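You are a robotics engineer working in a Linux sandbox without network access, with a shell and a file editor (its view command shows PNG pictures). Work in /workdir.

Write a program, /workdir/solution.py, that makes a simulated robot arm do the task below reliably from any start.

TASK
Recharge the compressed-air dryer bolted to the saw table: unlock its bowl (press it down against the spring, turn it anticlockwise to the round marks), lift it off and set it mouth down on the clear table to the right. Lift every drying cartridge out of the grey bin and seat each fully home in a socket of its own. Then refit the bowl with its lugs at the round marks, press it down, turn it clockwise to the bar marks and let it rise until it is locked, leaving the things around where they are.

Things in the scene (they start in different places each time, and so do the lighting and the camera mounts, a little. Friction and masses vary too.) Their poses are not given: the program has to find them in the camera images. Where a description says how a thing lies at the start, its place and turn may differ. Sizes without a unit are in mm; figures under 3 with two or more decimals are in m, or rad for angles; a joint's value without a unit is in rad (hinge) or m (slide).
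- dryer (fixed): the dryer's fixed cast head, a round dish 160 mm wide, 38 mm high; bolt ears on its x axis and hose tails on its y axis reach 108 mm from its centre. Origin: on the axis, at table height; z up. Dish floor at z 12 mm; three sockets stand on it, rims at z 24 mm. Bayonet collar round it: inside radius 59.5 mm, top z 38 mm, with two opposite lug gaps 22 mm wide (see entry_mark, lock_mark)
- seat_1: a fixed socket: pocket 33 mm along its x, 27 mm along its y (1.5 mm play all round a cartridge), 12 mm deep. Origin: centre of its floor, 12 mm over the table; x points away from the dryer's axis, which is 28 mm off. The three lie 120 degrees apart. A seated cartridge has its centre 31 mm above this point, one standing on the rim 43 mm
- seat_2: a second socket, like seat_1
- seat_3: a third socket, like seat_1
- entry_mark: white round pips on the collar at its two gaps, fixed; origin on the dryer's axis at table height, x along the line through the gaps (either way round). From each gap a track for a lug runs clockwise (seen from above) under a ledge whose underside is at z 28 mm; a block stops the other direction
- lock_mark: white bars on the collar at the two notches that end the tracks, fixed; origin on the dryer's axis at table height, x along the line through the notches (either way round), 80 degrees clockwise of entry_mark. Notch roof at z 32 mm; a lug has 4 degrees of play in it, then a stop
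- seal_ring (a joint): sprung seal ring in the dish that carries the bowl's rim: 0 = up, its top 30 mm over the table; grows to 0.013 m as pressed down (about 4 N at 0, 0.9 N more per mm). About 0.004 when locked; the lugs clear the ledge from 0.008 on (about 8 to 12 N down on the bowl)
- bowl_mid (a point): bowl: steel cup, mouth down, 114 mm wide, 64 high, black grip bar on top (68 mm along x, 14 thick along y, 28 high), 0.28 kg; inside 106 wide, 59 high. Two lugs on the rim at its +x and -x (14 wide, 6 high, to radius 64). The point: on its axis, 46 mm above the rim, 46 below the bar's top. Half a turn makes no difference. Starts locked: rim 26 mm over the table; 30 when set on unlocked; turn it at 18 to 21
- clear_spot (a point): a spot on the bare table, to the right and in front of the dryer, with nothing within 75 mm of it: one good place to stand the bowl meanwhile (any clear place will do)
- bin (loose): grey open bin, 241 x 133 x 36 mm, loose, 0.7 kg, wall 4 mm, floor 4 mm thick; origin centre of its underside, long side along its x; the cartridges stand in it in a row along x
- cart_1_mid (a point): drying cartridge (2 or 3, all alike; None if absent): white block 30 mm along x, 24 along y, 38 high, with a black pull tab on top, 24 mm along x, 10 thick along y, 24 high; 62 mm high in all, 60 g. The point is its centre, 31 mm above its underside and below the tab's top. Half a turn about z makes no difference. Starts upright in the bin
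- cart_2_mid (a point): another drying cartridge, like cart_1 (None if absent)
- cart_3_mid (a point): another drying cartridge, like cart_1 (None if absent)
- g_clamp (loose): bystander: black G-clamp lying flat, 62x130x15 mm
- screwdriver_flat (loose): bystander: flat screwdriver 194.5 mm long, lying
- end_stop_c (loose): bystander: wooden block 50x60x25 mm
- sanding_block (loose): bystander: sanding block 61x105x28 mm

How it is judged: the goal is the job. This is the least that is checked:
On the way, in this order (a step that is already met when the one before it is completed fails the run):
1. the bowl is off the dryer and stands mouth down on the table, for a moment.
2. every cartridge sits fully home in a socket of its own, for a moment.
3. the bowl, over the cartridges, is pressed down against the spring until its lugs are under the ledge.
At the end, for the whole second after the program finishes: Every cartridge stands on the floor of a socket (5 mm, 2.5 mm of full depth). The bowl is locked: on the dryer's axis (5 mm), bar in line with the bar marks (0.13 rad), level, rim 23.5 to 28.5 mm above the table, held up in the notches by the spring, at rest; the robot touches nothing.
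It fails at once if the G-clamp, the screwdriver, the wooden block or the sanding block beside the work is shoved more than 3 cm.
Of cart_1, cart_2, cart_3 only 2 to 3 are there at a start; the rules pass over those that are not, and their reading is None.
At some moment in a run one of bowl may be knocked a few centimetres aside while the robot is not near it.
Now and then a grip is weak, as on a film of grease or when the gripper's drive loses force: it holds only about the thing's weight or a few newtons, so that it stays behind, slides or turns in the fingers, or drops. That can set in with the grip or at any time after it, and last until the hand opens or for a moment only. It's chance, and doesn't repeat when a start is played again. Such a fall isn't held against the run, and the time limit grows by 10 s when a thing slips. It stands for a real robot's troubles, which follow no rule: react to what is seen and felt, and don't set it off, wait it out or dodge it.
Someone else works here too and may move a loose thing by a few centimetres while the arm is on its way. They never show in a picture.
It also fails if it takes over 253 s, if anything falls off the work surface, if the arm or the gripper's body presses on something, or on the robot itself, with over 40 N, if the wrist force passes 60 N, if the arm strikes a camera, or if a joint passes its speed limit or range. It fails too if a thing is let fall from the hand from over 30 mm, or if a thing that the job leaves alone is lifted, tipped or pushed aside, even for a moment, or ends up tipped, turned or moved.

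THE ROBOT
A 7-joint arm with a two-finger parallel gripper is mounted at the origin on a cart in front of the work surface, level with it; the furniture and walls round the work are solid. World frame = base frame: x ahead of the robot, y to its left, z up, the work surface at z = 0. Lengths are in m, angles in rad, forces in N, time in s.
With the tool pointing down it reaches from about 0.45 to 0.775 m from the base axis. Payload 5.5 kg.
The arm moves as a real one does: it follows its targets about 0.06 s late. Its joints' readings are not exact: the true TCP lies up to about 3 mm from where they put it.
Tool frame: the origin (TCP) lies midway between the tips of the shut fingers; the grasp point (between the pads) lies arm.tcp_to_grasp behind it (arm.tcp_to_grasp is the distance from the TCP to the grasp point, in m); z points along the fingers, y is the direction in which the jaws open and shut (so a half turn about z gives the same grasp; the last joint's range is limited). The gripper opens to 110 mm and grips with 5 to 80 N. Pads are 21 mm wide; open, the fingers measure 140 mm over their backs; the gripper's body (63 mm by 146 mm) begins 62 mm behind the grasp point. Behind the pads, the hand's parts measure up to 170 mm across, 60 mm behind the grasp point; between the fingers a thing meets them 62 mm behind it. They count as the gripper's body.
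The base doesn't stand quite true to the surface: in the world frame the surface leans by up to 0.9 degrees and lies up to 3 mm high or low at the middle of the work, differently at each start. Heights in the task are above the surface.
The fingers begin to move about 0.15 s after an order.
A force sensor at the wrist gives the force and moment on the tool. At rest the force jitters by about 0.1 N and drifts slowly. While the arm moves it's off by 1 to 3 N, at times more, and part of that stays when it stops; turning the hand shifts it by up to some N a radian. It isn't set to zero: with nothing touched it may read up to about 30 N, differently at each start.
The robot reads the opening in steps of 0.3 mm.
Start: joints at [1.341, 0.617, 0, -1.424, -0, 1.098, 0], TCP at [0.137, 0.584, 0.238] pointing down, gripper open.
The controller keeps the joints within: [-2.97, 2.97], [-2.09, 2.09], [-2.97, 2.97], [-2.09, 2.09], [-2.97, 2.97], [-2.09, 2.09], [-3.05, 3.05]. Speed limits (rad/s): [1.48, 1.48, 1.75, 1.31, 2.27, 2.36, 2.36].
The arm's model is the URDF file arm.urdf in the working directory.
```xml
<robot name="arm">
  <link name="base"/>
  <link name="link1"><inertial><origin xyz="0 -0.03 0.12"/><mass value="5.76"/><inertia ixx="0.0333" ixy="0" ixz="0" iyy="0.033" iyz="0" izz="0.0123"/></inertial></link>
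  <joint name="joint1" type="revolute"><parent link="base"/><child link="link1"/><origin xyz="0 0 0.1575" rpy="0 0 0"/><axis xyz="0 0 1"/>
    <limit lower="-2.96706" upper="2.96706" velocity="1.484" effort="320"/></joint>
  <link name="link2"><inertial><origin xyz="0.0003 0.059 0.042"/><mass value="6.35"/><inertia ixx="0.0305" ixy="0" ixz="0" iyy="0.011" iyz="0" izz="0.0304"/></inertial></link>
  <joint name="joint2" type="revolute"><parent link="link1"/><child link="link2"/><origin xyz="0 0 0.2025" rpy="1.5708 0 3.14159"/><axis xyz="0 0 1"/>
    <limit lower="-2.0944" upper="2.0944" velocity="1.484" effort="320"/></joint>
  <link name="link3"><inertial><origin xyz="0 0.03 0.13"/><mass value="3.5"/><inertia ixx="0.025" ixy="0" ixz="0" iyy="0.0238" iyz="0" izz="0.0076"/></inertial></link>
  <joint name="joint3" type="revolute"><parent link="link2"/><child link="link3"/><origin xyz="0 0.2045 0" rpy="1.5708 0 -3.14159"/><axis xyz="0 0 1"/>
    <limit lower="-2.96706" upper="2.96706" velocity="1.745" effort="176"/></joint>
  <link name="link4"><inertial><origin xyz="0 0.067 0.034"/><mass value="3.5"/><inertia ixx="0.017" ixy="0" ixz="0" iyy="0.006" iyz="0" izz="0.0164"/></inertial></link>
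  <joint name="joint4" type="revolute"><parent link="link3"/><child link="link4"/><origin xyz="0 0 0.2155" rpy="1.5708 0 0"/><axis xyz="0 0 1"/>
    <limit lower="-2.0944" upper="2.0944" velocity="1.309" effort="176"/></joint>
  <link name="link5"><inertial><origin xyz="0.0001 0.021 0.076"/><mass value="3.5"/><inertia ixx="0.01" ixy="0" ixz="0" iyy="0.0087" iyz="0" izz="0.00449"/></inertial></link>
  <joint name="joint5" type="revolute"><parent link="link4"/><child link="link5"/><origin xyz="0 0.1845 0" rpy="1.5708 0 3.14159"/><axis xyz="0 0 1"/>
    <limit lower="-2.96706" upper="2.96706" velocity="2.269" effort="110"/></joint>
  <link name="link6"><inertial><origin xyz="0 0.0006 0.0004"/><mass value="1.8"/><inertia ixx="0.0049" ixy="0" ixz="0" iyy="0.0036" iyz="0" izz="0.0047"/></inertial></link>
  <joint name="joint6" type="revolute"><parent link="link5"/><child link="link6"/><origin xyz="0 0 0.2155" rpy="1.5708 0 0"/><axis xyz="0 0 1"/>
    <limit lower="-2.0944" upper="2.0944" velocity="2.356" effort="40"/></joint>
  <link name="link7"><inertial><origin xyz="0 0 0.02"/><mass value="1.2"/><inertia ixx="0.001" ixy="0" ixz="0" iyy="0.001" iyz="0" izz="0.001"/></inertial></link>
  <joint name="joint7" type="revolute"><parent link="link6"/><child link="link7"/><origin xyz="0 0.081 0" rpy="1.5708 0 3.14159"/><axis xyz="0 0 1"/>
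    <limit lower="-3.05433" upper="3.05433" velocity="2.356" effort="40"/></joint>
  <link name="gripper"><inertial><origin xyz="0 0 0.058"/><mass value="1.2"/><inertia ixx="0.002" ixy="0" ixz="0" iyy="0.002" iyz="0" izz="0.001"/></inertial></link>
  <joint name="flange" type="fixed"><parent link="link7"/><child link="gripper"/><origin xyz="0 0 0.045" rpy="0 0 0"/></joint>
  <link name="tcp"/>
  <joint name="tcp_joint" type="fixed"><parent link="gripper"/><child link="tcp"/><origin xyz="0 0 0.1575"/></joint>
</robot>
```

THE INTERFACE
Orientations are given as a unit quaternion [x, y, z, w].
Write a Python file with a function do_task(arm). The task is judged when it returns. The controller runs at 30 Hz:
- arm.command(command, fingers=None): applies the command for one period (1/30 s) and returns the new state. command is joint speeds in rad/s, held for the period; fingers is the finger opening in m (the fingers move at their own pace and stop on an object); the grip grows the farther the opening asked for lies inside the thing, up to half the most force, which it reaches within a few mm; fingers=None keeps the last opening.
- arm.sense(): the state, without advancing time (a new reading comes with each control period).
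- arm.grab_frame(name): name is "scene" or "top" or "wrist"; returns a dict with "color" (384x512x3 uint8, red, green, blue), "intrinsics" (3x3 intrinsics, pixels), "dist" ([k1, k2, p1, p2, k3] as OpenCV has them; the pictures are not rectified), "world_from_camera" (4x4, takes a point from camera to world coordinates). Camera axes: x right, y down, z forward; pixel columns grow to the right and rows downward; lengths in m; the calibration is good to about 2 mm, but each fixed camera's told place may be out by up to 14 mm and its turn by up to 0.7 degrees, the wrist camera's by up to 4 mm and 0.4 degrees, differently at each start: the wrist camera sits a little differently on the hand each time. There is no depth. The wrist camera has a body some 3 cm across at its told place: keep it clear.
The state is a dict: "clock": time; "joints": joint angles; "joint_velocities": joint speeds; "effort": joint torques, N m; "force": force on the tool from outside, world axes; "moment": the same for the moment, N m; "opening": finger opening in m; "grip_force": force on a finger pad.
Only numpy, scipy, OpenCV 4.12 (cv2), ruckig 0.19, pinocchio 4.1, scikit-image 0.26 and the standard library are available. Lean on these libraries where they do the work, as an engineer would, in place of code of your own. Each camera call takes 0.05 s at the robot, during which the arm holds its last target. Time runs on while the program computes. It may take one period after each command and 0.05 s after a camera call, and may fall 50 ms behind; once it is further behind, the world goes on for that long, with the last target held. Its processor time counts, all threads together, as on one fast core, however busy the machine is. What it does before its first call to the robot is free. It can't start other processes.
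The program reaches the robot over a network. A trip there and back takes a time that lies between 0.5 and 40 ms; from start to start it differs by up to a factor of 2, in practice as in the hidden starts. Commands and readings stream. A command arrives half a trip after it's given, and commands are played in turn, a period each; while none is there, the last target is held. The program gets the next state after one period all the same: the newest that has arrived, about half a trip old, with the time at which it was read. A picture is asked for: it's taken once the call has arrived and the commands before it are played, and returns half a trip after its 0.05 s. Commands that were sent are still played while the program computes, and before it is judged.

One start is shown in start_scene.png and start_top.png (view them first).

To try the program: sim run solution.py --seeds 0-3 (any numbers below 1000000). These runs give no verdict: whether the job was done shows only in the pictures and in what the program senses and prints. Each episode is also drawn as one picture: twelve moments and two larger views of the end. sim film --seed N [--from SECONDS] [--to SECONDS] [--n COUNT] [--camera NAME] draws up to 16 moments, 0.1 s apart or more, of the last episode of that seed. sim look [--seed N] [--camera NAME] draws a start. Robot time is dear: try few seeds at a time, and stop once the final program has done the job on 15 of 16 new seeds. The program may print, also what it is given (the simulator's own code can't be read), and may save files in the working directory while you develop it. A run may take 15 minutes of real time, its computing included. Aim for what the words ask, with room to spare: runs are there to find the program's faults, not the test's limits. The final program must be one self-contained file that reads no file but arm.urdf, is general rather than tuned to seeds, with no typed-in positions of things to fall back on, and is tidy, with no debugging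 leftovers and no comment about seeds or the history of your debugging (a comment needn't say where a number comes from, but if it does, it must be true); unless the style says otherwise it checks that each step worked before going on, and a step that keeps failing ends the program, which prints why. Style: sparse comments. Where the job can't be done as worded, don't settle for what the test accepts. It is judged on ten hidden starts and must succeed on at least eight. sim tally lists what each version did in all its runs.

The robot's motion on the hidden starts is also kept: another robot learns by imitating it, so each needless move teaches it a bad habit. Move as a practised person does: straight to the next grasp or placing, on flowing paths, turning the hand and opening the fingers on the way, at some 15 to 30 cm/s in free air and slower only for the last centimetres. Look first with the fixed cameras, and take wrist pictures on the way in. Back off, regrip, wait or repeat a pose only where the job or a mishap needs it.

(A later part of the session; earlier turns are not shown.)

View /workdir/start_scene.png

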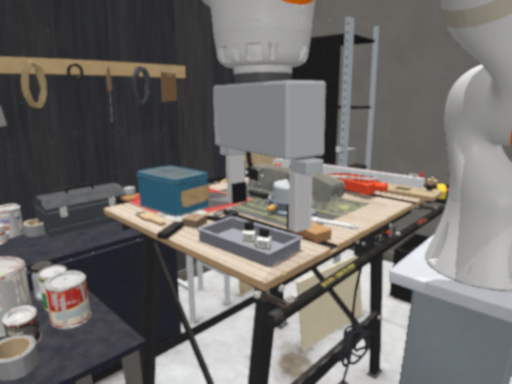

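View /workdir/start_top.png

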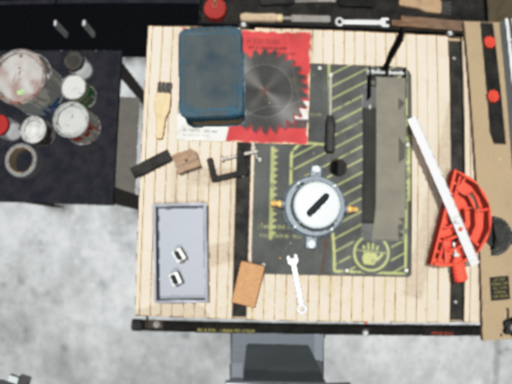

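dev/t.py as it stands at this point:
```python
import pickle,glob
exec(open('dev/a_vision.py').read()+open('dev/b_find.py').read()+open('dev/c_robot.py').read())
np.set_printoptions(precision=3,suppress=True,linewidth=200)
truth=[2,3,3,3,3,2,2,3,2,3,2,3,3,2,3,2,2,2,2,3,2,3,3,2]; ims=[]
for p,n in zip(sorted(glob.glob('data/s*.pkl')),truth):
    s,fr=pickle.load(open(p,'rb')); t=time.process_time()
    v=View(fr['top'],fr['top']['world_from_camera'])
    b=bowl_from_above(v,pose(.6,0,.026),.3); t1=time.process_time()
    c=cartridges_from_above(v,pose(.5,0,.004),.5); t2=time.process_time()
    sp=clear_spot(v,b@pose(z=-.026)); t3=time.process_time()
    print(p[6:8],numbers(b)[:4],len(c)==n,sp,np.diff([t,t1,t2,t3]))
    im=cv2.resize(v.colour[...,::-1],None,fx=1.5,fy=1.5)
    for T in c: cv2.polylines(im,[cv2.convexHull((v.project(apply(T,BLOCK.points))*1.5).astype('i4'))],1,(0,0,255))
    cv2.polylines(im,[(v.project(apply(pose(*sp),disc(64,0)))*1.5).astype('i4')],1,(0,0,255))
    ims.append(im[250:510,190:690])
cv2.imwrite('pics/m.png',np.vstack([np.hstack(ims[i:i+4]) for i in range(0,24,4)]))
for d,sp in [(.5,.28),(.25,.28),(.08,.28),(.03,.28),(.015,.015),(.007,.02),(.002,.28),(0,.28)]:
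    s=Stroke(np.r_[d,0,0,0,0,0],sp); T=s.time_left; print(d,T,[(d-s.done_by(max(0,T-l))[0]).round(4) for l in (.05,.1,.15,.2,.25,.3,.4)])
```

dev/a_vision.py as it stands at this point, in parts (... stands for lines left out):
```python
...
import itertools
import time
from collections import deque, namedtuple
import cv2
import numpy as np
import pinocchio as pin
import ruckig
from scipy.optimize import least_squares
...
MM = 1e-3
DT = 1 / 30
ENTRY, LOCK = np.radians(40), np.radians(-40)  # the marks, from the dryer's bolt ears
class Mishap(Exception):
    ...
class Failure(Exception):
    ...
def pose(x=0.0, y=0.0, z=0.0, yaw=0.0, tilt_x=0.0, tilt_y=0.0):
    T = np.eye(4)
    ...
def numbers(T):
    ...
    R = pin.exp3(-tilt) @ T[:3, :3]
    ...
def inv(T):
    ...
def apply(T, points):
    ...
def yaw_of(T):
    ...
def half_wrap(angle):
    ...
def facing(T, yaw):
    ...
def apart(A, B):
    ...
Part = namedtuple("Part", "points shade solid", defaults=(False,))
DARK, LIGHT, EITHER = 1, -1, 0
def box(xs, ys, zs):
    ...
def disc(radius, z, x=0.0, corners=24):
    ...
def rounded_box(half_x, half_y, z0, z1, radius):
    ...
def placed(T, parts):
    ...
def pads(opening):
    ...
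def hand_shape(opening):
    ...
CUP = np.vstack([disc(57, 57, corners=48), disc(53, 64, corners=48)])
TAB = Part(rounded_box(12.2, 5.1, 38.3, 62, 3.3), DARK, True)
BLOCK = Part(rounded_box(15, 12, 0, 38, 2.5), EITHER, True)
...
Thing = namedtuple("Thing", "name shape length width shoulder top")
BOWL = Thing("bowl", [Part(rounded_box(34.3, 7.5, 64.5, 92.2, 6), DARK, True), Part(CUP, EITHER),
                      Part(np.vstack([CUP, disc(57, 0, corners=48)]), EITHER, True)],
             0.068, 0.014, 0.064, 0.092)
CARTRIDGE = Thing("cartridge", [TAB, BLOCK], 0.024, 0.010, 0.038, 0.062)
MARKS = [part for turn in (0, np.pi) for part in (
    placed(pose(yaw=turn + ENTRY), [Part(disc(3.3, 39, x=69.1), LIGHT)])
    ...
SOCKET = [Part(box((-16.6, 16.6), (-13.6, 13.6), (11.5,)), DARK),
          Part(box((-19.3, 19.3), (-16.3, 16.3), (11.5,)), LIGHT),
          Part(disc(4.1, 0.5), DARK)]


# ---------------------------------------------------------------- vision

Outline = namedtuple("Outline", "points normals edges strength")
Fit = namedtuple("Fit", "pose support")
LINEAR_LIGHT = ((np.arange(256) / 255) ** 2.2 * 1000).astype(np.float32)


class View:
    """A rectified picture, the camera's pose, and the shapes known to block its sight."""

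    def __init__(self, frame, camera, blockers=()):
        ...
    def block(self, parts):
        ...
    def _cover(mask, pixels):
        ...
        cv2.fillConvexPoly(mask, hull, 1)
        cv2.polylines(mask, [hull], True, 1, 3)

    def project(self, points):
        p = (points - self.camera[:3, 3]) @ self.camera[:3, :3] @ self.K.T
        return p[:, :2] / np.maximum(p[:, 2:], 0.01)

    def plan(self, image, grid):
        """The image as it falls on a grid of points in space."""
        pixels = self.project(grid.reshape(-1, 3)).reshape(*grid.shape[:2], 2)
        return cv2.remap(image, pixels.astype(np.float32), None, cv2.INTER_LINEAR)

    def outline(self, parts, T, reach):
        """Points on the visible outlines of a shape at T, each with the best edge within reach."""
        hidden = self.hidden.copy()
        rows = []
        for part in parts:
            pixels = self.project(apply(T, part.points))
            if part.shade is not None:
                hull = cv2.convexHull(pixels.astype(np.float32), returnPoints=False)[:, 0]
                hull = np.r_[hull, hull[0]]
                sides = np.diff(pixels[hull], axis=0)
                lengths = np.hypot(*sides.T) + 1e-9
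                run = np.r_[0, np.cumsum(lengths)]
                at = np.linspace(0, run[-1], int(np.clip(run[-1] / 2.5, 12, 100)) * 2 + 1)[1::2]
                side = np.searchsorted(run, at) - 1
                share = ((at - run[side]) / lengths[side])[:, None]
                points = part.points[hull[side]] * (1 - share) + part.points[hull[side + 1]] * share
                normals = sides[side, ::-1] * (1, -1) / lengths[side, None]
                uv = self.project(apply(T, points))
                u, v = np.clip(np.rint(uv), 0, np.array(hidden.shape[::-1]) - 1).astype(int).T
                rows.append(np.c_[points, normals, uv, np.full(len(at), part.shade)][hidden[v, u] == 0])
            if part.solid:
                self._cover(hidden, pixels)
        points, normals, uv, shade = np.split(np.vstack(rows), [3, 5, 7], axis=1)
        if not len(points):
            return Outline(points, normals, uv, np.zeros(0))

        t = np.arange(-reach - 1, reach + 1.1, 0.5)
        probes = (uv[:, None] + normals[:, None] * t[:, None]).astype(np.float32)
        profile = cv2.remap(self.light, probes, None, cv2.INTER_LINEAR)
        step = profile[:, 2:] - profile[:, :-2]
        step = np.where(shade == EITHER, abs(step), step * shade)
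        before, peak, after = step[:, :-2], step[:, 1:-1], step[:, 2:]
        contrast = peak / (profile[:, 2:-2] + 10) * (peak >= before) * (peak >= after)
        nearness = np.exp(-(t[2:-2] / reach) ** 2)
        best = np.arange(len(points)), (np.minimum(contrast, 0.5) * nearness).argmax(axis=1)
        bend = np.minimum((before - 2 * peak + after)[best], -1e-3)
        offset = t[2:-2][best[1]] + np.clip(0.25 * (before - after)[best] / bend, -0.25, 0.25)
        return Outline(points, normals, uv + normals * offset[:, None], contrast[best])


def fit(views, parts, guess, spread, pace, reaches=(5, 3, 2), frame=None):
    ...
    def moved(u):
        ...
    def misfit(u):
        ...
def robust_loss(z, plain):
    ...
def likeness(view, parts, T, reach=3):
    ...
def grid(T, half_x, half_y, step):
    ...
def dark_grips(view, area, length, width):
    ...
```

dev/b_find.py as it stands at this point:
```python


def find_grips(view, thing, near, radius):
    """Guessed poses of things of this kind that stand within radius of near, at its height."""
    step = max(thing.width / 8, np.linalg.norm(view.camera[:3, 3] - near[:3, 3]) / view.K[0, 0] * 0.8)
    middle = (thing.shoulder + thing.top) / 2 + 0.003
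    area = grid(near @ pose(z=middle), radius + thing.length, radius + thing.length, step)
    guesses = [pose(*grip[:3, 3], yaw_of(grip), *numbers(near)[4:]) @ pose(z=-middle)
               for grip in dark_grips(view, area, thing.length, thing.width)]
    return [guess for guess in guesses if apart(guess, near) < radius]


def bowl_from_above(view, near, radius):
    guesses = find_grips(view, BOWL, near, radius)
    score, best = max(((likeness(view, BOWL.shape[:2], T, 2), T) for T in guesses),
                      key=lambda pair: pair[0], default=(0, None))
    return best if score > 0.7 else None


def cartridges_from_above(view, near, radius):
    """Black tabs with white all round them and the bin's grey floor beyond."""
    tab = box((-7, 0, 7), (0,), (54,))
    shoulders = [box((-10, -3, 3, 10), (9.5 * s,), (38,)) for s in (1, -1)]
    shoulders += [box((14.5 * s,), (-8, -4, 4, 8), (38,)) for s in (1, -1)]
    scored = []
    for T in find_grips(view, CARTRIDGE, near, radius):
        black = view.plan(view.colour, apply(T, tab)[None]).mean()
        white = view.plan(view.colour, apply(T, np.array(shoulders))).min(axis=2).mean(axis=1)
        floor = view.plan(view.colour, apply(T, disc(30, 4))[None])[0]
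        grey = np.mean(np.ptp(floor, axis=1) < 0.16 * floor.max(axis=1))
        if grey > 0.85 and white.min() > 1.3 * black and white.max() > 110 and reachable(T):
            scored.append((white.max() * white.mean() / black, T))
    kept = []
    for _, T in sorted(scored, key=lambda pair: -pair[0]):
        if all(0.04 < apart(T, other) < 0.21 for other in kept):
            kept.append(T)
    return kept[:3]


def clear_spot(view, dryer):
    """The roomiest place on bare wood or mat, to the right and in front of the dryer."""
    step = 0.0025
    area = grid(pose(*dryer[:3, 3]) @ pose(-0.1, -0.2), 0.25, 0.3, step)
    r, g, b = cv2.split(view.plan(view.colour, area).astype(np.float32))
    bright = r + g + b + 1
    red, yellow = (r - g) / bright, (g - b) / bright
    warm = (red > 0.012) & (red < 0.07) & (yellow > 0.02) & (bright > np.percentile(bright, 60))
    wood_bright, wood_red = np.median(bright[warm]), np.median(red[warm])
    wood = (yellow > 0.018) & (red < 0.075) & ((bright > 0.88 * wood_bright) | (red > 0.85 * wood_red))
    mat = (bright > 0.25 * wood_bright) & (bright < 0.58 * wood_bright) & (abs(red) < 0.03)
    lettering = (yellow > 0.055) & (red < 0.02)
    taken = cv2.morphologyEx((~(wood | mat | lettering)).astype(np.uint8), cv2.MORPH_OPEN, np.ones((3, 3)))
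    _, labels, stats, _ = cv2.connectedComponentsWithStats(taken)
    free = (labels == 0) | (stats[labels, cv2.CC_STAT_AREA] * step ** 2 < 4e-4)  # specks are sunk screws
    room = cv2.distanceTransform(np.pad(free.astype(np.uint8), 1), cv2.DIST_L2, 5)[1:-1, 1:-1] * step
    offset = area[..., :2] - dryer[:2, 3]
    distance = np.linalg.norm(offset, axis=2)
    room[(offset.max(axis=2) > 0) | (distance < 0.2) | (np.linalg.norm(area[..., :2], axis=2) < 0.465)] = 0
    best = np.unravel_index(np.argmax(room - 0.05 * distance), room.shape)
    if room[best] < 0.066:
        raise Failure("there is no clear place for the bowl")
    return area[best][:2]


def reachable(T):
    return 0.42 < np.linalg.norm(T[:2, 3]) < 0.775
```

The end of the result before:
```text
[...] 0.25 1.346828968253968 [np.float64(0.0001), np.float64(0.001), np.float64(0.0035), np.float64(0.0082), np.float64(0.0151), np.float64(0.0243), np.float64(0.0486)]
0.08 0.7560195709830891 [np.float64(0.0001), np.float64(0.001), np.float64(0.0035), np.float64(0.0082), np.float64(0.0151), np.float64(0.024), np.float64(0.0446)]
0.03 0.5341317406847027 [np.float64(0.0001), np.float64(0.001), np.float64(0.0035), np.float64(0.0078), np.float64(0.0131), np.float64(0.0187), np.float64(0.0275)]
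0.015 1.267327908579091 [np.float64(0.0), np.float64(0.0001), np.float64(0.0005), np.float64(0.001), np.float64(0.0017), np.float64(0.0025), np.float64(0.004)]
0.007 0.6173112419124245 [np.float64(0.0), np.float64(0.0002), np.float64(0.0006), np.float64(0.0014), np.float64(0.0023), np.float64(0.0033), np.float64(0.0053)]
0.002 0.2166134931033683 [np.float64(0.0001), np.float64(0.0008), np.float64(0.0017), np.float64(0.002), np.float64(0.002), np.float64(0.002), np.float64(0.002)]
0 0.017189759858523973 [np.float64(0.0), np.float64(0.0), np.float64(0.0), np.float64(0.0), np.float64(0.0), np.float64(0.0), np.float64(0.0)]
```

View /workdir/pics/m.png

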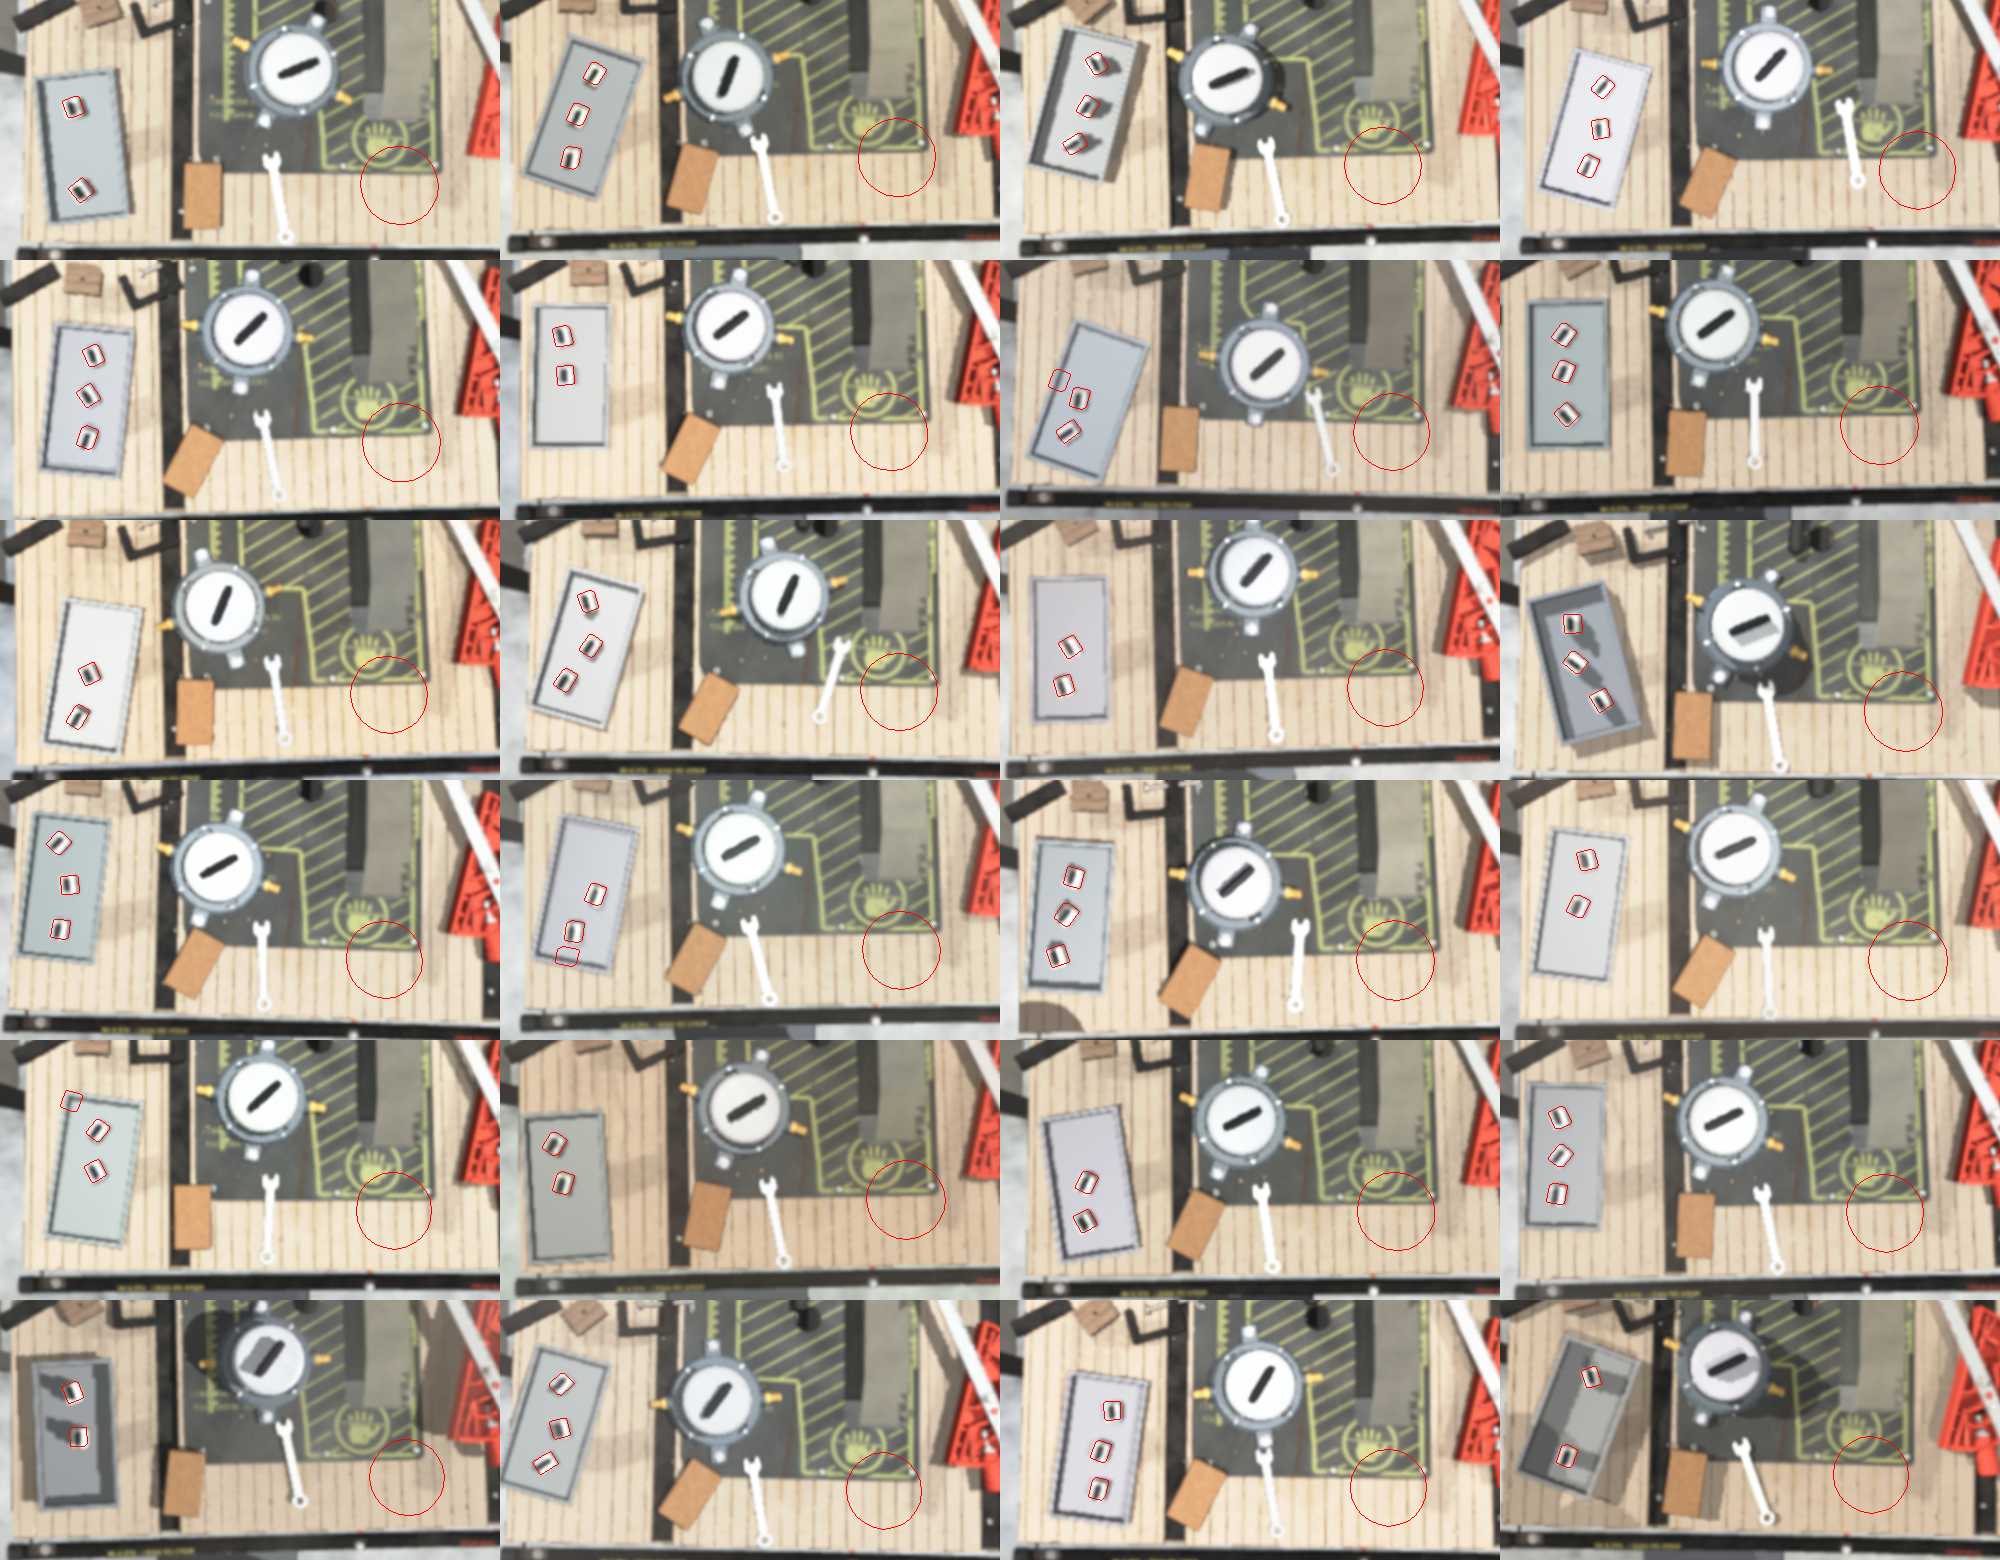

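```bash
cd /workdir; python3 - <<'E'
s=open('dev/a_vision.py').read()
a=s.index('    def plan(self'); b=s.index('    def outline(')
s=s[:a]+'''    def colours(self, points):
        return cv2.remap(self.colour, self.project(points)[None].astype(np.float32), None, cv2.INTER_LINEAR)[0]

    def plan(self, T, half_x, half_y, step):
        """The picture as it falls on the xy plane of T."""
        to_world = T @ np.array([[step, 0, -half_x], [0, step, -half_y], [0, 0, 0], [0, 0, 1]])
        to_image = self.K @ (inv(self.camera) @ to_world)[:3]
        size = int(2 * half_x / step), int(2 * half_y / step)
        flags = cv2.INTER_LINEAR | cv2.WARP_INVERSE_MAP
        colour = cv2.warpPerspective(self.colour, to_image, size, flags=flags)
        hidden = cv2.warpPerspective(self.hidden, to_image, size, flags=flags, borderValue=1)
        return Plan(colour, hidden == 0, lambda pixels: pixels @ to_world[:3, :2].T + to_world[:3, 2])

'''+s[b:]
s=s.replace('Fit = namedtuple(','Plan = namedtuple("Plan", "colour seen to_world")\nFit = namedtuple(')
s=s[:s.index('def grid(')].rstrip()+'\n'
open('dev/a_vision.py','w').write(s)
E
cat > dev/b_find.py <<'E'


def find_grips(view, thing, near, radius):
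    """Rough poses of things at the height of near, from the dark, oblong patches of their grips."""
    step = max(thing.width / 8, 0.8 * np.linalg.norm(view.camera[:3, 3] - near[:3, 3]) / view.K[0, 0])
    middle = (thing.shoulder + thing.top) / 2 + 0.003
    plan = view.plan(near @ pose(z=middle), radius + thing.length, radius + thing.length, step)
    grey = cv2.cvtColor(plan.colour, cv2.COLOR_RGB2GRAY)
    size = int(2.2 * thing.width / step) | 1
    around = cv2.morphologyEx(grey, cv2.MORPH_CLOSE, np.ones((size, size)))
    guesses = []
    for darkness in (0.42, 0.6):
        mask = (grey < cv2.multiply(around, darkness)) & (around > 60) & plan.seen
        for contour in cv2.findContours(mask.astype(np.uint8), cv2.RETR_LIST, cv2.CHAIN_APPROX_NONE)[0]:
            centre, sides, _ = cv2.minAreaRect(contour)
            short, long = (min(sides) + 1) * step, (max(sides) + 1) * step
            if 0.6 * thing.length < long < 1.25 * thing.length + 0.012 and 0.4 < short / thing.width < 2.4:
                axis = np.linalg.eigh(np.cov(plan.to_world(contour[:, 0])[:, :2].T))[1][:, 1]
                grip = pose(*plan.to_world(np.array(centre)), np.arctan2(axis[1], axis[0]), *numbers(near)[4:])
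                guesses.append(grip @ pose(z=-middle))
    return distinct([T for T in guesses if apart(T, near) < radius], thing.width / 2)


def distinct(poses, distance):
    kept = []
    for T in poses:
        if not kept or np.linalg.norm(np.array(kept)[:, :2, 3] - T[:2, 3], axis=1).min() > distance:
            kept.append(T)
    return kept


def bowl_from_above(view, near, radius):
    guesses = find_grips(view, BOWL, near, radius)
    scores = [likeness(view, BOWL.shape[:2], T, 2) for T in guesses]
    return guesses[np.argmax(scores)] if scores and max(scores) > 0.7 else None


def cartridges_from_above(view, near, radius):
    """Black tabs with white all round them and the bin's grey floor beyond."""
    tab = box((-7, 0, 7), (0,), (54,))
    shoulders = np.vstack([box((-10, -3, 3, 10), (9.5 * s,), (38,)) for s in (1, -1)]
                          + [box((14.5 * s,), (-8, -4, 4, 8), (38,)) for s in (1, -1)])
    surround = disc(30, 4)
    scored = []
    for T in filter(reachable, find_grips(view, CARTRIDGE, near, radius)):
        black = view.colours(apply(T, tab)).mean()
        white = view.colours(apply(T, shoulders)).min(axis=1).reshape(4, 4).mean(axis=1)
        floor = view.colours(apply(T, surround))
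        grey = np.mean(np.ptp(floor, axis=1) < 0.16 * floor.max(axis=1))
        if grey > 0.85 and white.min() > 1.3 * black and white.mean() > 1.7 * black and white.max() > 110:
            scored.append((white.max() * white.mean() / black, T))
    found = distinct([T for _, T in sorted(scored, key=lambda pair: -pair[0])], 0.04)
    return [T for T in found if apart(T, found[0]) < 0.2][:3]


def socket_turn(view, dryer):
    """The angle from the dryer's x axis to a socket, by the brightness of the rims."""
    rim = np.vstack([box(np.arange(10, 47, 3), (-15, 15), (24,)), box((10, 46), np.arange(-12, 13, 3), (24,))])
    rims = np.vstack([apply(pose(yaw=k * 2 * np.pi / 3), rim) for k in range(3)])
    turns = np.radians(np.arange(0, 120, 2))
    return max(turns, key=lambda turn: view.colours(apply(dryer @ pose(yaw=turn), rims)).mean())


def clear_spot(view, dryer):
    """The roomiest place on bare wood or mat, to the right and in front of the dryer."""
    step = 0.0025
    plan = view.plan(pose(*dryer[:3, 3]) @ pose(-0.1, -0.2), 0.25, 0.3, step)
    r, g, b = cv2.split(plan.colour.astype(np.float32))
    bright = r + g + b + 1
    red, yellow = (r - g) / bright, (g - b) / bright
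    warm = (red > 0.012) & (red < 0.07) & (yellow > 0.02) & (bright > np.percentile(bright, 60))
    wood_bright, wood_red = np.median(bright[warm]), np.median(red[warm])
    wood = (yellow > 0.018) & (red < 0.075) & ((bright > 0.88 * wood_bright) | (red > 0.85 * wood_red))
    mat = (bright > 0.25 * wood_bright) & (bright < 0.58 * wood_bright) & (abs(red) < 0.03)
    lettering = (yellow > 0.055) & (red < 0.02)
    taken = cv2.morphologyEx((~(wood | mat | lettering)).astype(np.uint8), cv2.MORPH_OPEN, np.ones((3, 3)))
    _, labels, stats, _ = cv2.connectedComponentsWithStats(taken)
    free = (labels == 0) | (stats[labels, cv2.CC_STAT_AREA] * step ** 2 < 4e-4)  # specks are sunk screws
    room = cv2.distanceTransform(np.pad(free.astype(np.uint8), 1), cv2.DIST_L2, 5)[1:-1, 1:-1] * step
    rows, columns = np.nonzero(room > 0.066)
    places = plan.to_world(np.c_[columns, rows])[:, :2]
    distance = np.linalg.norm(places - dryer[:2, 3], axis=1)
    fit_for_use = (places < dryer[:2, 3]).all(axis=1) & (distance > 0.2) & (np.linalg.norm(places, axis=1) > 0.465)
    if not fit_for_use.any():
        raise Failure("there is no clear place for the bowl")
    return places[fit_for_use][np.argmax((room[rows, columns] - 0.05 * distance)[fit_for_use])]


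def reachable(T):
    return 0.42 < np.linalg.norm(T[:2, 3]) < 0.775
E
cat > dev/d_job.py <<'E'


# ---------------------------------------------------------------- the job

NOW = np.inf  # as a lead: start the move and return at once
OPEN = 0.026  # added to a grip's width
FIRM, LIGHTLY = 0.008, 0.002  # how far inside a grip the fingers are sent
LOCKED, PRESSED, CARRIED = 0.026, 0.019, 0.1  # heights of the bowl's rim
ON_TABLE = np.array([0.006, 0.006, 0.0015, 0.15, 0.003, 0.003])


class Job:
    def __init__(self, arm):
        self.robot = Robot(arm)
        self.told_mount = self.mount = None
        self.top_shift = np.eye(4)
        self.dryer = None
        self.bowl = None
        self.spot = None
        self.held = None
        self.waiting = []
        self.sockets = []
        self.filled = []

    # ---- seeing

    def top_view(self):
        frame = self.robot.picture("top")
        return View(frame, self.top_shift @ frame["world_from_camera"])

    def wrist_view(self):
        frame = self.robot.picture("wrist")
        hand = frame["world_from_camera"] @ inv(self.told_mount)
        return View(frame, hand @ self.mount, placed(hand, hand_shape(self.robot.state["opening"])))

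    def hand_in(self, view):
        return view.camera @ inv(self.mount)

    def fit(self, views, parts, guess, spread, **options):
        return fit(views, parts, guess, np.array(spread), self.robot.pace, **options)

    def best_guess(self, view, parts, guesses):
        def score(T):
            self.robot.pace()
            return likeness(view, parts, T)
        return max(guesses, key=score)

    def level(self, x, y, height, yaw):
        """The pose that stands square on the table's plane, this high above it."""
        normal, centre = self.dryer[:3, 2], self.dryer[:3, 3]
        z = centre[2] - normal[:2] @ (np.array([x, y]) - centre[:2]) / normal[2]
        return pose(x, y, z + height, yaw, *numbers(self.dryer)[4:])

    def height(self, T):
        return (inv(self.dryer) @ T)[2, 3]

    def calibrate(self, frame, opening):
        """Find how the wrist camera really sits, from the finger pads in its picture."""
        view, shape = View(frame, self.told_mount), pads(opening)
        shifts = np.arange(-4, 5, 2) * MM
        guess = self.best_guess(view, shape, [pose(x, y) for x in shifts for y in shifts])
        found = self.fit([view], shape, guess, [0.003] * 3 + [0.004] * 3,
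                         reaches=(8, 5, 3, 2), frame=pose(*self.told_mount[:3, 3]))
        if found.support < 0.6:
            raise Failure("the wrist camera does not show the finger pads")
        self.mount = inv(found.pose) @ self.told_mount

    def locate(self, view, thing, near):
        """The upright thing nearest to where it is expected, or None."""
        for guess in sorted(find_grips(view, thing, near, 0.065), key=lambda T: apart(T, near))[:3]:
            guess = self.best_guess(view, thing.shape, [guess @ pose(yaw=turn) for turn in (0, -0.25, 0.25)])
            found = self.fit([view], thing.shape, guess, ON_TABLE, reaches=(7, 4, 2))
            if found.support > 0.55:
                return facing(found.pose, yaw_of(near))
        return None

    def measure_dryer(self, views, spread, blockers=()):
        parts = list(blockers) + MARKS
        for socket in self.sockets:
            parts += placed(socket, SOCKET)
        found = self.fit(views, parts, self.dryer, spread, reaches=(4, 2))
        if found.support < 0.4:
            raise Mishap("the dryer's marks are not where they should be")
        self.dryer = found.pose

    def measure_hold(self, view, thing):
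        """Update where the thing sits in the fingers, in which it may have slid or swung."""
        hand = self.hand_in(view)
        found = self.fit([view], thing.shape, hand @ self.held, [0.001, 0.0002, 0.001, 0.003, 0.003, 0.02],
                         frame=hand @ pose(z=0.0125))
        if found.support < 0.5:
            raise Mishap(f"the {thing.name} has shifted in the fingers")
        self.held = inv(hand) @ found.pose

    # ---- moving

    def swoop(self, over, under):
        """Fly to one pose, round the corner towards one below it, and take a picture on the way."""
        self.robot.move(over, lead=0.35)
        self.robot.move(under, speed=0.08, lead=NOW)
        for _ in range(7):
            self.robot.tick()
        return self.wrist_view()

    def rise(self, height, lead=0.2):
        """Take the fingertips straight up to this height."""
        goal = self.robot.goal
        if self.height(goal) < height:
            self.robot.move(pose(*self.dryer[:3, 2] * (height - self.height(goal))) @ goal, lead=lead)

    def holding_at(self, T):
        """The hand's pose that puts the held thing at T."""
        return T @ inv(self.held)

    def approach(self, thing, guess):
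        self.robot.fingers = thing.width + OPEN
        view = self.swoop(guess @ pose(z=thing.top + 0.055), guess @ pose(z=thing.top + 0.016))
        return view, self.locate(view, thing, guess)

    def grasp(self, thing, T, gap, squeeze):
        """Take the thing at T by its grip, with the fingertips a gap above its shoulder."""
        robot = self.robot
        if apart(robot.goal, T) > 0.007:
            robot.move(T @ pose(z=thing.top + 0.014), lead=0.25)
        robot.move(T @ pose(z=thing.shoulder + gap), speed=0.1, lead=0.1, jolt=8)
        robot.grip(thing.width, squeeze)
        self.held = pose(z=-thing.shoulder - gap)

    # ---- steps

    def survey(self):
        robot = self.robot
        top, frame = self.top_view(), robot.picture("wrist")
        self.told_mount, opening = inv(robot.hand) @ frame["world_from_camera"], robot.state["opening"]
        bowl = bowl_from_above(top, pose(0.6, 0, LOCKED), 0.3)
        if bowl is None:
            raise Failure("the bowl is not to be seen")
        bowl = facing(bowl, LOCK)
        robot.fingers = BOWL.width + OPEN
        robot.move(bowl @ pose(z=BOWL.top + 0.055), lead=NOW)
        self.calibrate(frame, opening)

        view, self.bowl = self.approach(BOWL, bowl)
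        if self.bowl is None:
            raise Failure("the wrist camera does not find the bowl")
        self.top_shift = pose(*(self.bowl - bowl)[:2, 3])
        top.camera = self.top_shift @ top.camera
        self.dryer = self.bowl @ pose(z=-LOCKED, yaw=-LOCK)
        self.grasp(BOWL, self.bowl, 0.002, FIRM)
        views = [view, self.wrist_view()]
        cover = placed(inv(self.dryer) @ self.bowl, [BOWL.shape[2]._replace(shade=None)])
        self.measure_dryer(views, [0.002, 0.002, 0.0007, 0.03, 0.006, 0.006], cover)
        self.held[2, 3] = LOCKED - self.height(robot.goal)
        self.spot = clear_spot(top, self.dryer)
        self.waiting = cartridges_from_above(top, self.level(0.55, 0, 0.004, 0), 0.45)

    def on_dryer(self, rim, turn):
        """The hand's pose for the held bowl on the dryer's axis."""
        return self.holding_at(facing(self.dryer @ pose(z=rim, yaw=turn), yaw_of(self.robot.goal)))

    def press_and_turn(self, turn):
        robot = self.robot
        start = half_wrap(yaw_of(robot.goal) - yaw_of(self.dryer))
        robot.move(self.on_dryer(PRESSED, start), speed=0.025, lead=0.1, jolt=12)
        robot.move(self.on_dryer(PRESSED, turn), lead=0.05, jolt=12)

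    def park_bowl(self):
        robot = self.robot
        self.rise(CARRIED - self.held[2, 3], lead=0.3)
        place = self.level(*self.spot, 0, yaw_of(robot.goal))
        view = self.swoop(self.holding_at(place @ pose(z=CARRIED)), self.holding_at(place @ pose(z=0.05)))
        self.measure_hold(view, BOWL)
        robot.move(self.holding_at(place @ pose(z=0.005)), speed=0.12, lead=0.12, jolt=8)
        if not robot.touch(self.holding_at(place @ pose(z=-0.012)), 0.007):
            raise Mishap("the bowl did not meet the table")
        self.bowl = robot.goal @ self.held
        robot.release(BOWL.width + OPEN)

    def remove_bowl(self):
        robot = self.robot
        self.press_and_turn(ENTRY)
        robot.move(self.on_dryer(0.025, ENTRY), speed=0.012, lead=0.15, jolt=6)
        self.park_bowl()
        top = self.top_view()
        self.rise(BOWL.top + 0.02, lead=NOW)
        turn = socket_turn(top, self.dryer)
        self.sockets = [pose(yaw=turn + k * 2 * np.pi / 3) @ pose(0.028, 0, 0.012) for k in range(3)]
        self.look_into_bin(top)
        robot.finish(0.25)

    def look_into_bin(self, top):
        if self.waiting:
            found = cartridges_from_above(top, self.waiting[0], 0.2)
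            if len(found) == len(self.waiting):
                self.waiting = found

    def seat_cartridge(self):
        robot = self.robot
        guess = min(self.waiting, key=lambda T: apart(T, self.dryer))
        _, cartridge = self.approach(CARTRIDGE, facing(guess, 0))
        if cartridge is None:
            raise Mishap("the cartridge is not to be seen")
        self.grasp(CARTRIDGE, cartridge, 0.004, LIGHTLY)
        self.waiting = [T for T in self.waiting if T is not guess]
        self.rise(0.085 - self.held[2, 3], lead=0.25)

        yaw = yaw_of(robot.goal)
        index = min(set(range(3)) - set(self.filled),
                    key=lambda k: abs(half_wrap(yaw_of(self.dryer @ self.sockets[k]) - yaw / 2)))

        def hand_at(height):
            return self.holding_at(facing(self.dryer @ self.sockets[index], yaw / 2) @ pose(z=height))

        view = self.swoop(hand_at(0.075), hand_at(0.035))
        self.measure_hold(view, CARTRIDGE)
        view.block(placed(self.hand_in(view) @ self.held, CARTRIDGE.shape))
        for k in self.filled:
            view.block(placed(self.dryer @ self.sockets[k], CARTRIDGE.shape))
        self.measure_dryer([view], [0.001, 0.001, 0.0001, 0.02, 0.002, 0.002])
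        robot.move(hand_at(0.016), speed=0.08, lead=0.12, jolt=8)
        stopped = robot.touch(hand_at(0.003), 0.015, lead=0.15) or robot.touch(hand_at(-0.005), 0.007)
        depth = self.height(robot.goal @ self.held) - 0.012
        print("depth", stopped, depth)
        robot.release(CARTRIDGE.width + 0.014)
        view, top = self.wrist_view(), self.top_view()
        self.rise(0.1, lead=NOW)
        seat = facing(self.dryer @ self.sockets[index], yaw / 2)
        found = self.fit([view], CARTRIDGE.shape, seat, [0.001, 0.001, 0.001, 0.04, 0.01, 0.01])
        self.filled.append(index)
        self.look_into_bin(top)
        self.bowl = self.bowl if (b := bowl_from_above(top, self.bowl, 0.08)) is None else b
        robot.finish(0.22)

    def refit_bowl(self):
        robot = self.robot
        _, bowl = self.approach(BOWL, facing(self.bowl, yaw_of(self.dryer) + ENTRY))
        if bowl is None:
            raise Mishap("the bowl is not to be seen")
        self.grasp(BOWL, bowl, 0.002, FIRM)
        self.rise(CARRIED - self.held[2, 3], lead=0.3)
        view = self.swoop(self.on_dryer(CARRIED, ENTRY), self.on_dryer(0.08, ENTRY))
        self.measure_hold(view, BOWL)
        robot.move(self.on_dryer(0.043, ENTRY), speed=0.1, lead=0.12, jolt=8)
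        robot.move(self.on_dryer(0.035, ENTRY), speed=0.012, lead=0.2, jolt=4)
        self.press_and_turn(LOCK)
        robot.move(self.on_dryer(LOCKED - 0.001, LOCK), speed=0.012, lead=0.05, jolt=6)
        robot.release(BOWL.width + OPEN)
        self.rise(LOCKED + BOWL.top + 0.04, lead=0)
        view = self.wrist_view()
        print(numbers(inv(self.dryer) @ self.locate(view, BOWL, self.dryer @ pose(z=LOCKED, yaw=LOCK))))

    def run(self):
        self.survey()
        self.remove_bowl()
        while self.waiting:
            self.seat_cartridge()
        self.refit_bowl()


def do_task(arm):
    Job(arm).run()
E
cat > dev/z_rec.py <<'E'


# ======== dev recorder
import pickle, traceback, sys
np.set_printoptions(precision=1, suppress=True, linewidth=200)
class Rec:
    def __init__(s, arm): s.arm=arm; s.log=[]; s.frames=[]; s.fits=[]; s.id=time.time_ns(); s.st=None; s.job=None
    def sense(s): s.st=s.arm.sense(); return s.st
    def command(s,v,f=None):
        if FAULT: f=FAULT(s,f)
        s.st=s.arm.command(v,f); r=s.job.robot; s.log.append((r.target(),f,s.st,r.held_width)); return s.st
    def grab_frame(s,n):
        f=s.arm.grab_frame(n); s.frames.append(dict(f,name=n,tag='%.1f'%s.st['clock'],st=s.st)); f['idx']=len(s.frames)-1; return f
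FAULT=None
_do=do_task; _fit=fit; _vi=View.__init__; _ji=Job.__init__
def do_task(arm):
    global fit, REC
    rec=REC=Rec(arm); print('id',rec.id)
    def vi(s,frame,*a,**k): _vi(s,frame,*a,**k); s.idx=frame['idx']
    def ji(s,a): rec.job=s; _ji(s,a)
    View.__init__=vi; Job.__init__=ji
    def fit(views,parts,guess,spread,pace,**k):
        t=rec.st['clock']; r=_fit(views,parts,guess,spread,pace,**k); fr=sys._getframe(1)
        while fr.f_code.co_name in('fit','<listcomp>','<genexpr>','<lambda>'): fr=fr.f_back
        who=fr.f_code.co_name
        rec.fits.append(dict(who=who,views=[(v.idx,v.camera.copy(),np.packbits(v.hidden)) for v in views],parts=[tuple(p) for p in parts],guess=guess,spread=spread,k=k,pose=r.pose,support=r.support))
        print('%5.1f +%.2f #%d %s f%s s=%.2f'%(t,rec.st['clock']-t,len(rec.fits)-1,who,[v.idx for v in views],r.support),'d',numbers(inv(guess)@r.pose)*1e3,'->',numbers(r.pose)*1e3)
        return r
    try: _do(rec)
    except BaseException: traceback.print_exc(file=sys.stdout)
    finally:
        j=rec.job; print('end %.1f'%rec.st['clock'])
        pickle.dump((rec.frames,rec.log,rec.fits,dict(mount=j.mount,told=j.told_mount,dryer=j.dryer)),open('data/r_%d.pkl'%rec.id,'wb'))
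E
cat > dev/go.sh <<'E'
#!/bin/bash
# usage: go.sh seeds [extra.py]
cd /workdir
cat dev/a_vision.py dev/b_find.py dev/c_robot.py dev/d_job.py > dev/cand.py
cat dev/cand.py dev/z_rec.py $2 > dev/_run.py
sim run dev/_run.py --seeds $1 > dev/o.txt 2>&1
python3 - <<'P'
import re,os
t=open('dev/o.txt').read()
for blk in re.split(r'(?m)^(?=seed \d+: )',t):
    m=re.match(r'seed (\d+)',blk); k=re.search(r'id (\d+)',blk)
    if m and k and os.path.exists('data/r_%s.pkl'%k[1]): os.rename('data/r_%s.pkl'%k[1],'data/run%s.pkl'%m[1])
P
if [ -z "$Q" ]; then cat dev/o.txt; else grep -v -E ' #[0-9]+ | id [0-9]|printed:' dev/o.txt; fi
E
chmod +x dev/go.sh; dev/go.sh 0-1
```

```text
seed 0: ran (24.13 s, 0.06 s of it while the program computed)
  peaks (forces smoothed over 0.04 s; joint_speed as a share of its limit): {'wrist_N': 30.23, 'joint_speed': 0.55}
  printed:
    id 1799217153006248658
      0.2 +0.03 #0 calibrate f[1] s=0.98 d [-0.5  0.5  0.7  3.3  5.2 -1. ] -> [-0.5 -1.5  0.7  3.3  5.2 -1. ]
      3.4 +0.07 #1 locate f[2] s=0.73 d [-0.3 -0.6 -1.2 -4.1 -0.3 -3.3] -> [ 594.8  -52.6   24.8 1952.6    3.2    0.9]
      4.5 +0.03 #2 measure_dryer f[2, 3] s=0.88 d [ 0.4  0.3  1.   0.3  3.9 -9.5] -> [ 595.2  -52.4   -0.1 -490.6    2.1   -9.3]
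      9.0 +0.03 #3 measure_hold f[4] s=0.77 d [-0.3  0.1 -1.1 -0.9  1.4  3.6] -> [ 412.2 -217.3   92.2  205.9    2.5   -5.4]
     13.4 +0.03 #4 locate f[6] s=0.87 d [-0.  -0.2  1.1  0.2 -3.7 -0.2] -> [  529.7   304.7     5.1 -2860.1     5.6    -8.1]
     16.7 +0.03 #5 measure_hold f[7] s=0.90 d [0.1 0.1 1.9 0.1 1.5 0.1] -> [617.7 -35.6  84.5 553.9   3.1  -8.9]
     16.7 +0.03 #6 measure_dryer f[7] s=0.87 d [-0.3 -0.7  0.2  1.9  0.2  2.4] -> [ 594.7  -52.9    0.1 -488.7    3.4   -7.3]
    depth True -0.00023916817421886644
     19.3 +0.03 #7 seat_cartridge f[8] s=0.90 d [  1.3   0.2   0.3  -2.8   3.4 -17.3] -> [619.3 -37.3  12.6 555.7  15.5 -20.2]
     21.6 +0.07 #8 locate f[10] s=0.83 d [ 0.2 -0.4  0.8 25.5 -1.8 -1.5] -> [  396.6   289.7     3.6 -2509.      2.7    -7.1]
    Traceback (most recent call last):
      File "/workdir/dev/_run.py", line 803, in do_task
        try: _do(rec)
             ~~~^^^^^
      File "/workdir/dev/_run.py", line 774, in do_task
        Job(arm).run()
        ~~~~~~~~~~~~^^
      File "/workdir/dev/_run.py", line 769, in run
        self.seat_cartridge()
        ~~~~~~~~~~~~~~~~~~~^^
      File "/workdir/dev/_run.py", line 718, in seat_cartridge
        self.rise(0.085 - self.held[2, 3], lead=0.25)
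        ~~~~~~~~~^^^^^^^^^^^^^^^^^^^^^^^^^^^^^^^^^^^^
      File "/workdir/dev/_run.py", line 622, in rise
        self.robot.move(pose(*self.dryer[:3, 2] * (height - self.height(goal))) @ goal, lead=lead)
        ~~~~~~~~~~~~~~~^^^^^^^^^^^^^^^^^^^^^^^^^^^^^^^^^^^^^^^^^^^^^^^^^^^^^^^^^^^^^^^^^^^^^^^^^^^
      File "/workdir/dev/_run.py", line 476, in move
        self.finish(lead)
        ~~~~~~~~~~~^^^^^^
      File "/workdir/dev/_run.py", line 480, in finish
        self.tick()
        ~~~~~~~~~^^
      File "/workdir/dev/_run.py", line 454, in tick
        raise Blocked("the hand met something")
    program.Blocked: the hand met something
    end 22.8
seed 1: ran (23.41 s, 0.07 s of it while the program computed)
  peaks (forces smoothed over 0.04 s; joint_speed as a share of its limit): {'wrist_N': 12.37, 'joint_speed': 0.64}
  printed:
    id 1799217153006403563
      0.2 +0.03 #0 calibrate f[1] s=0.99 d [0.  0.5 0.1 2.8 1.6 0.2] -> [0.  2.5 0.1 2.8 1.6 0.2]
      3.0 +0.07 #1 locate f[2] s=0.76 d [-0.3 -0.4 -2.3  6.  -3.9 -0.3] -> [ 557.3   32.9   23.7 2769.6    3.7   -1.2]
      4.3 +0.03 #2 measure_dryer f[2, 3] s=0.99 d [-0.5 -0.1  1.8 -0.4  1.4  7.1] -> [556.8  32.7  -0.5 325.8   2.8   6. ]
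      8.9 +0.03 #3 measure_hold f[4] s=0.73 d [-0.7  0.  -2.  -0.3 -0.3  4.5] -> [ 408.2 -226.1   92.6 1022.7   -1.5    8. ]
     13.1 +0.03 #4 locate f[6] s=0.76 d [ 1.5  0.2 -2.7 52.5  0.9 -1. ] -> [ 563.   248.2    1.4 2551.4    2.7    7.3]
     15.9 +0.03 #5 measure_hold f[7] s=0.88 d [ 0.3 -0.1  1.9 -0.9 -1.5 -0.3] -> [ 578.5   15.8   83.3 -721.6    1.2    6.4]
     15.9 +0.03 #6 measure_dryer f[7] s=0.98 d [ 0.1 -0.   0.3  0.1  0.1  3.6] -> [556.9  32.7  -0.2 325.9   1.7   9.4]
    depth True -0.0002897867303584753
     18.4 +0.07 #7 seat_cartridge f[8] s=0.90 d [  1.3   0.4   0.4  -4.2   4.5 -21.9] -> [ 579.3   13.6   12.  -725.5   -9.4  -10. ]
     20.3 +0.07 #8 locate f[10] s=0.79 d [ 3.3 -0.5 -5.4 75.1 -3.2 -2.4] -> [ 495.2  277.    -0.8 2694.6    6.8    6.4]
    Traceback (most recent call last):
      File "/workdir/dev/_run.py", line 803, in do_task
        try: _do(rec)
             ~~~^^^^^
      File "/workdir/dev/_run.py", line 774, in do_task
        Job(arm).run()
        ~~~~~~~~~~~~^^
      File "/workdir/dev/_run.py", line 769, in run
        self.seat_cartridge()
        ~~~~~~~~~~~~~~~~~~~^^
      File "/workdir/dev/_run.py", line 716, in seat_cartridge
        self.grasp(CARTRIDGE, cartridge, 0.004, LIGHTLY)
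        ~~~~~~~~~~^^^^^^^^^^^^^^^^^^^^^^^^^^^^^^^^^^^^^^
      File "/workdir/dev/_run.py", line 639, in grasp
        robot.grip(thing.width, squeeze)
        ~~~~~~~~~~^^^^^^^^^^^^^^^^^^^^^^
      File "/workdir/dev/_run.py", line 502, in grip
        raise Mishap("the fingers did not close on the grip")
    program.Mishap: the fingers did not close on the grip
    end 22.0
seed 0 drawn, picture: /workdir/pics/film_31_0.png
seed 1 drawn, picture: /workdir/pics/film_31_1.png
2 run
```

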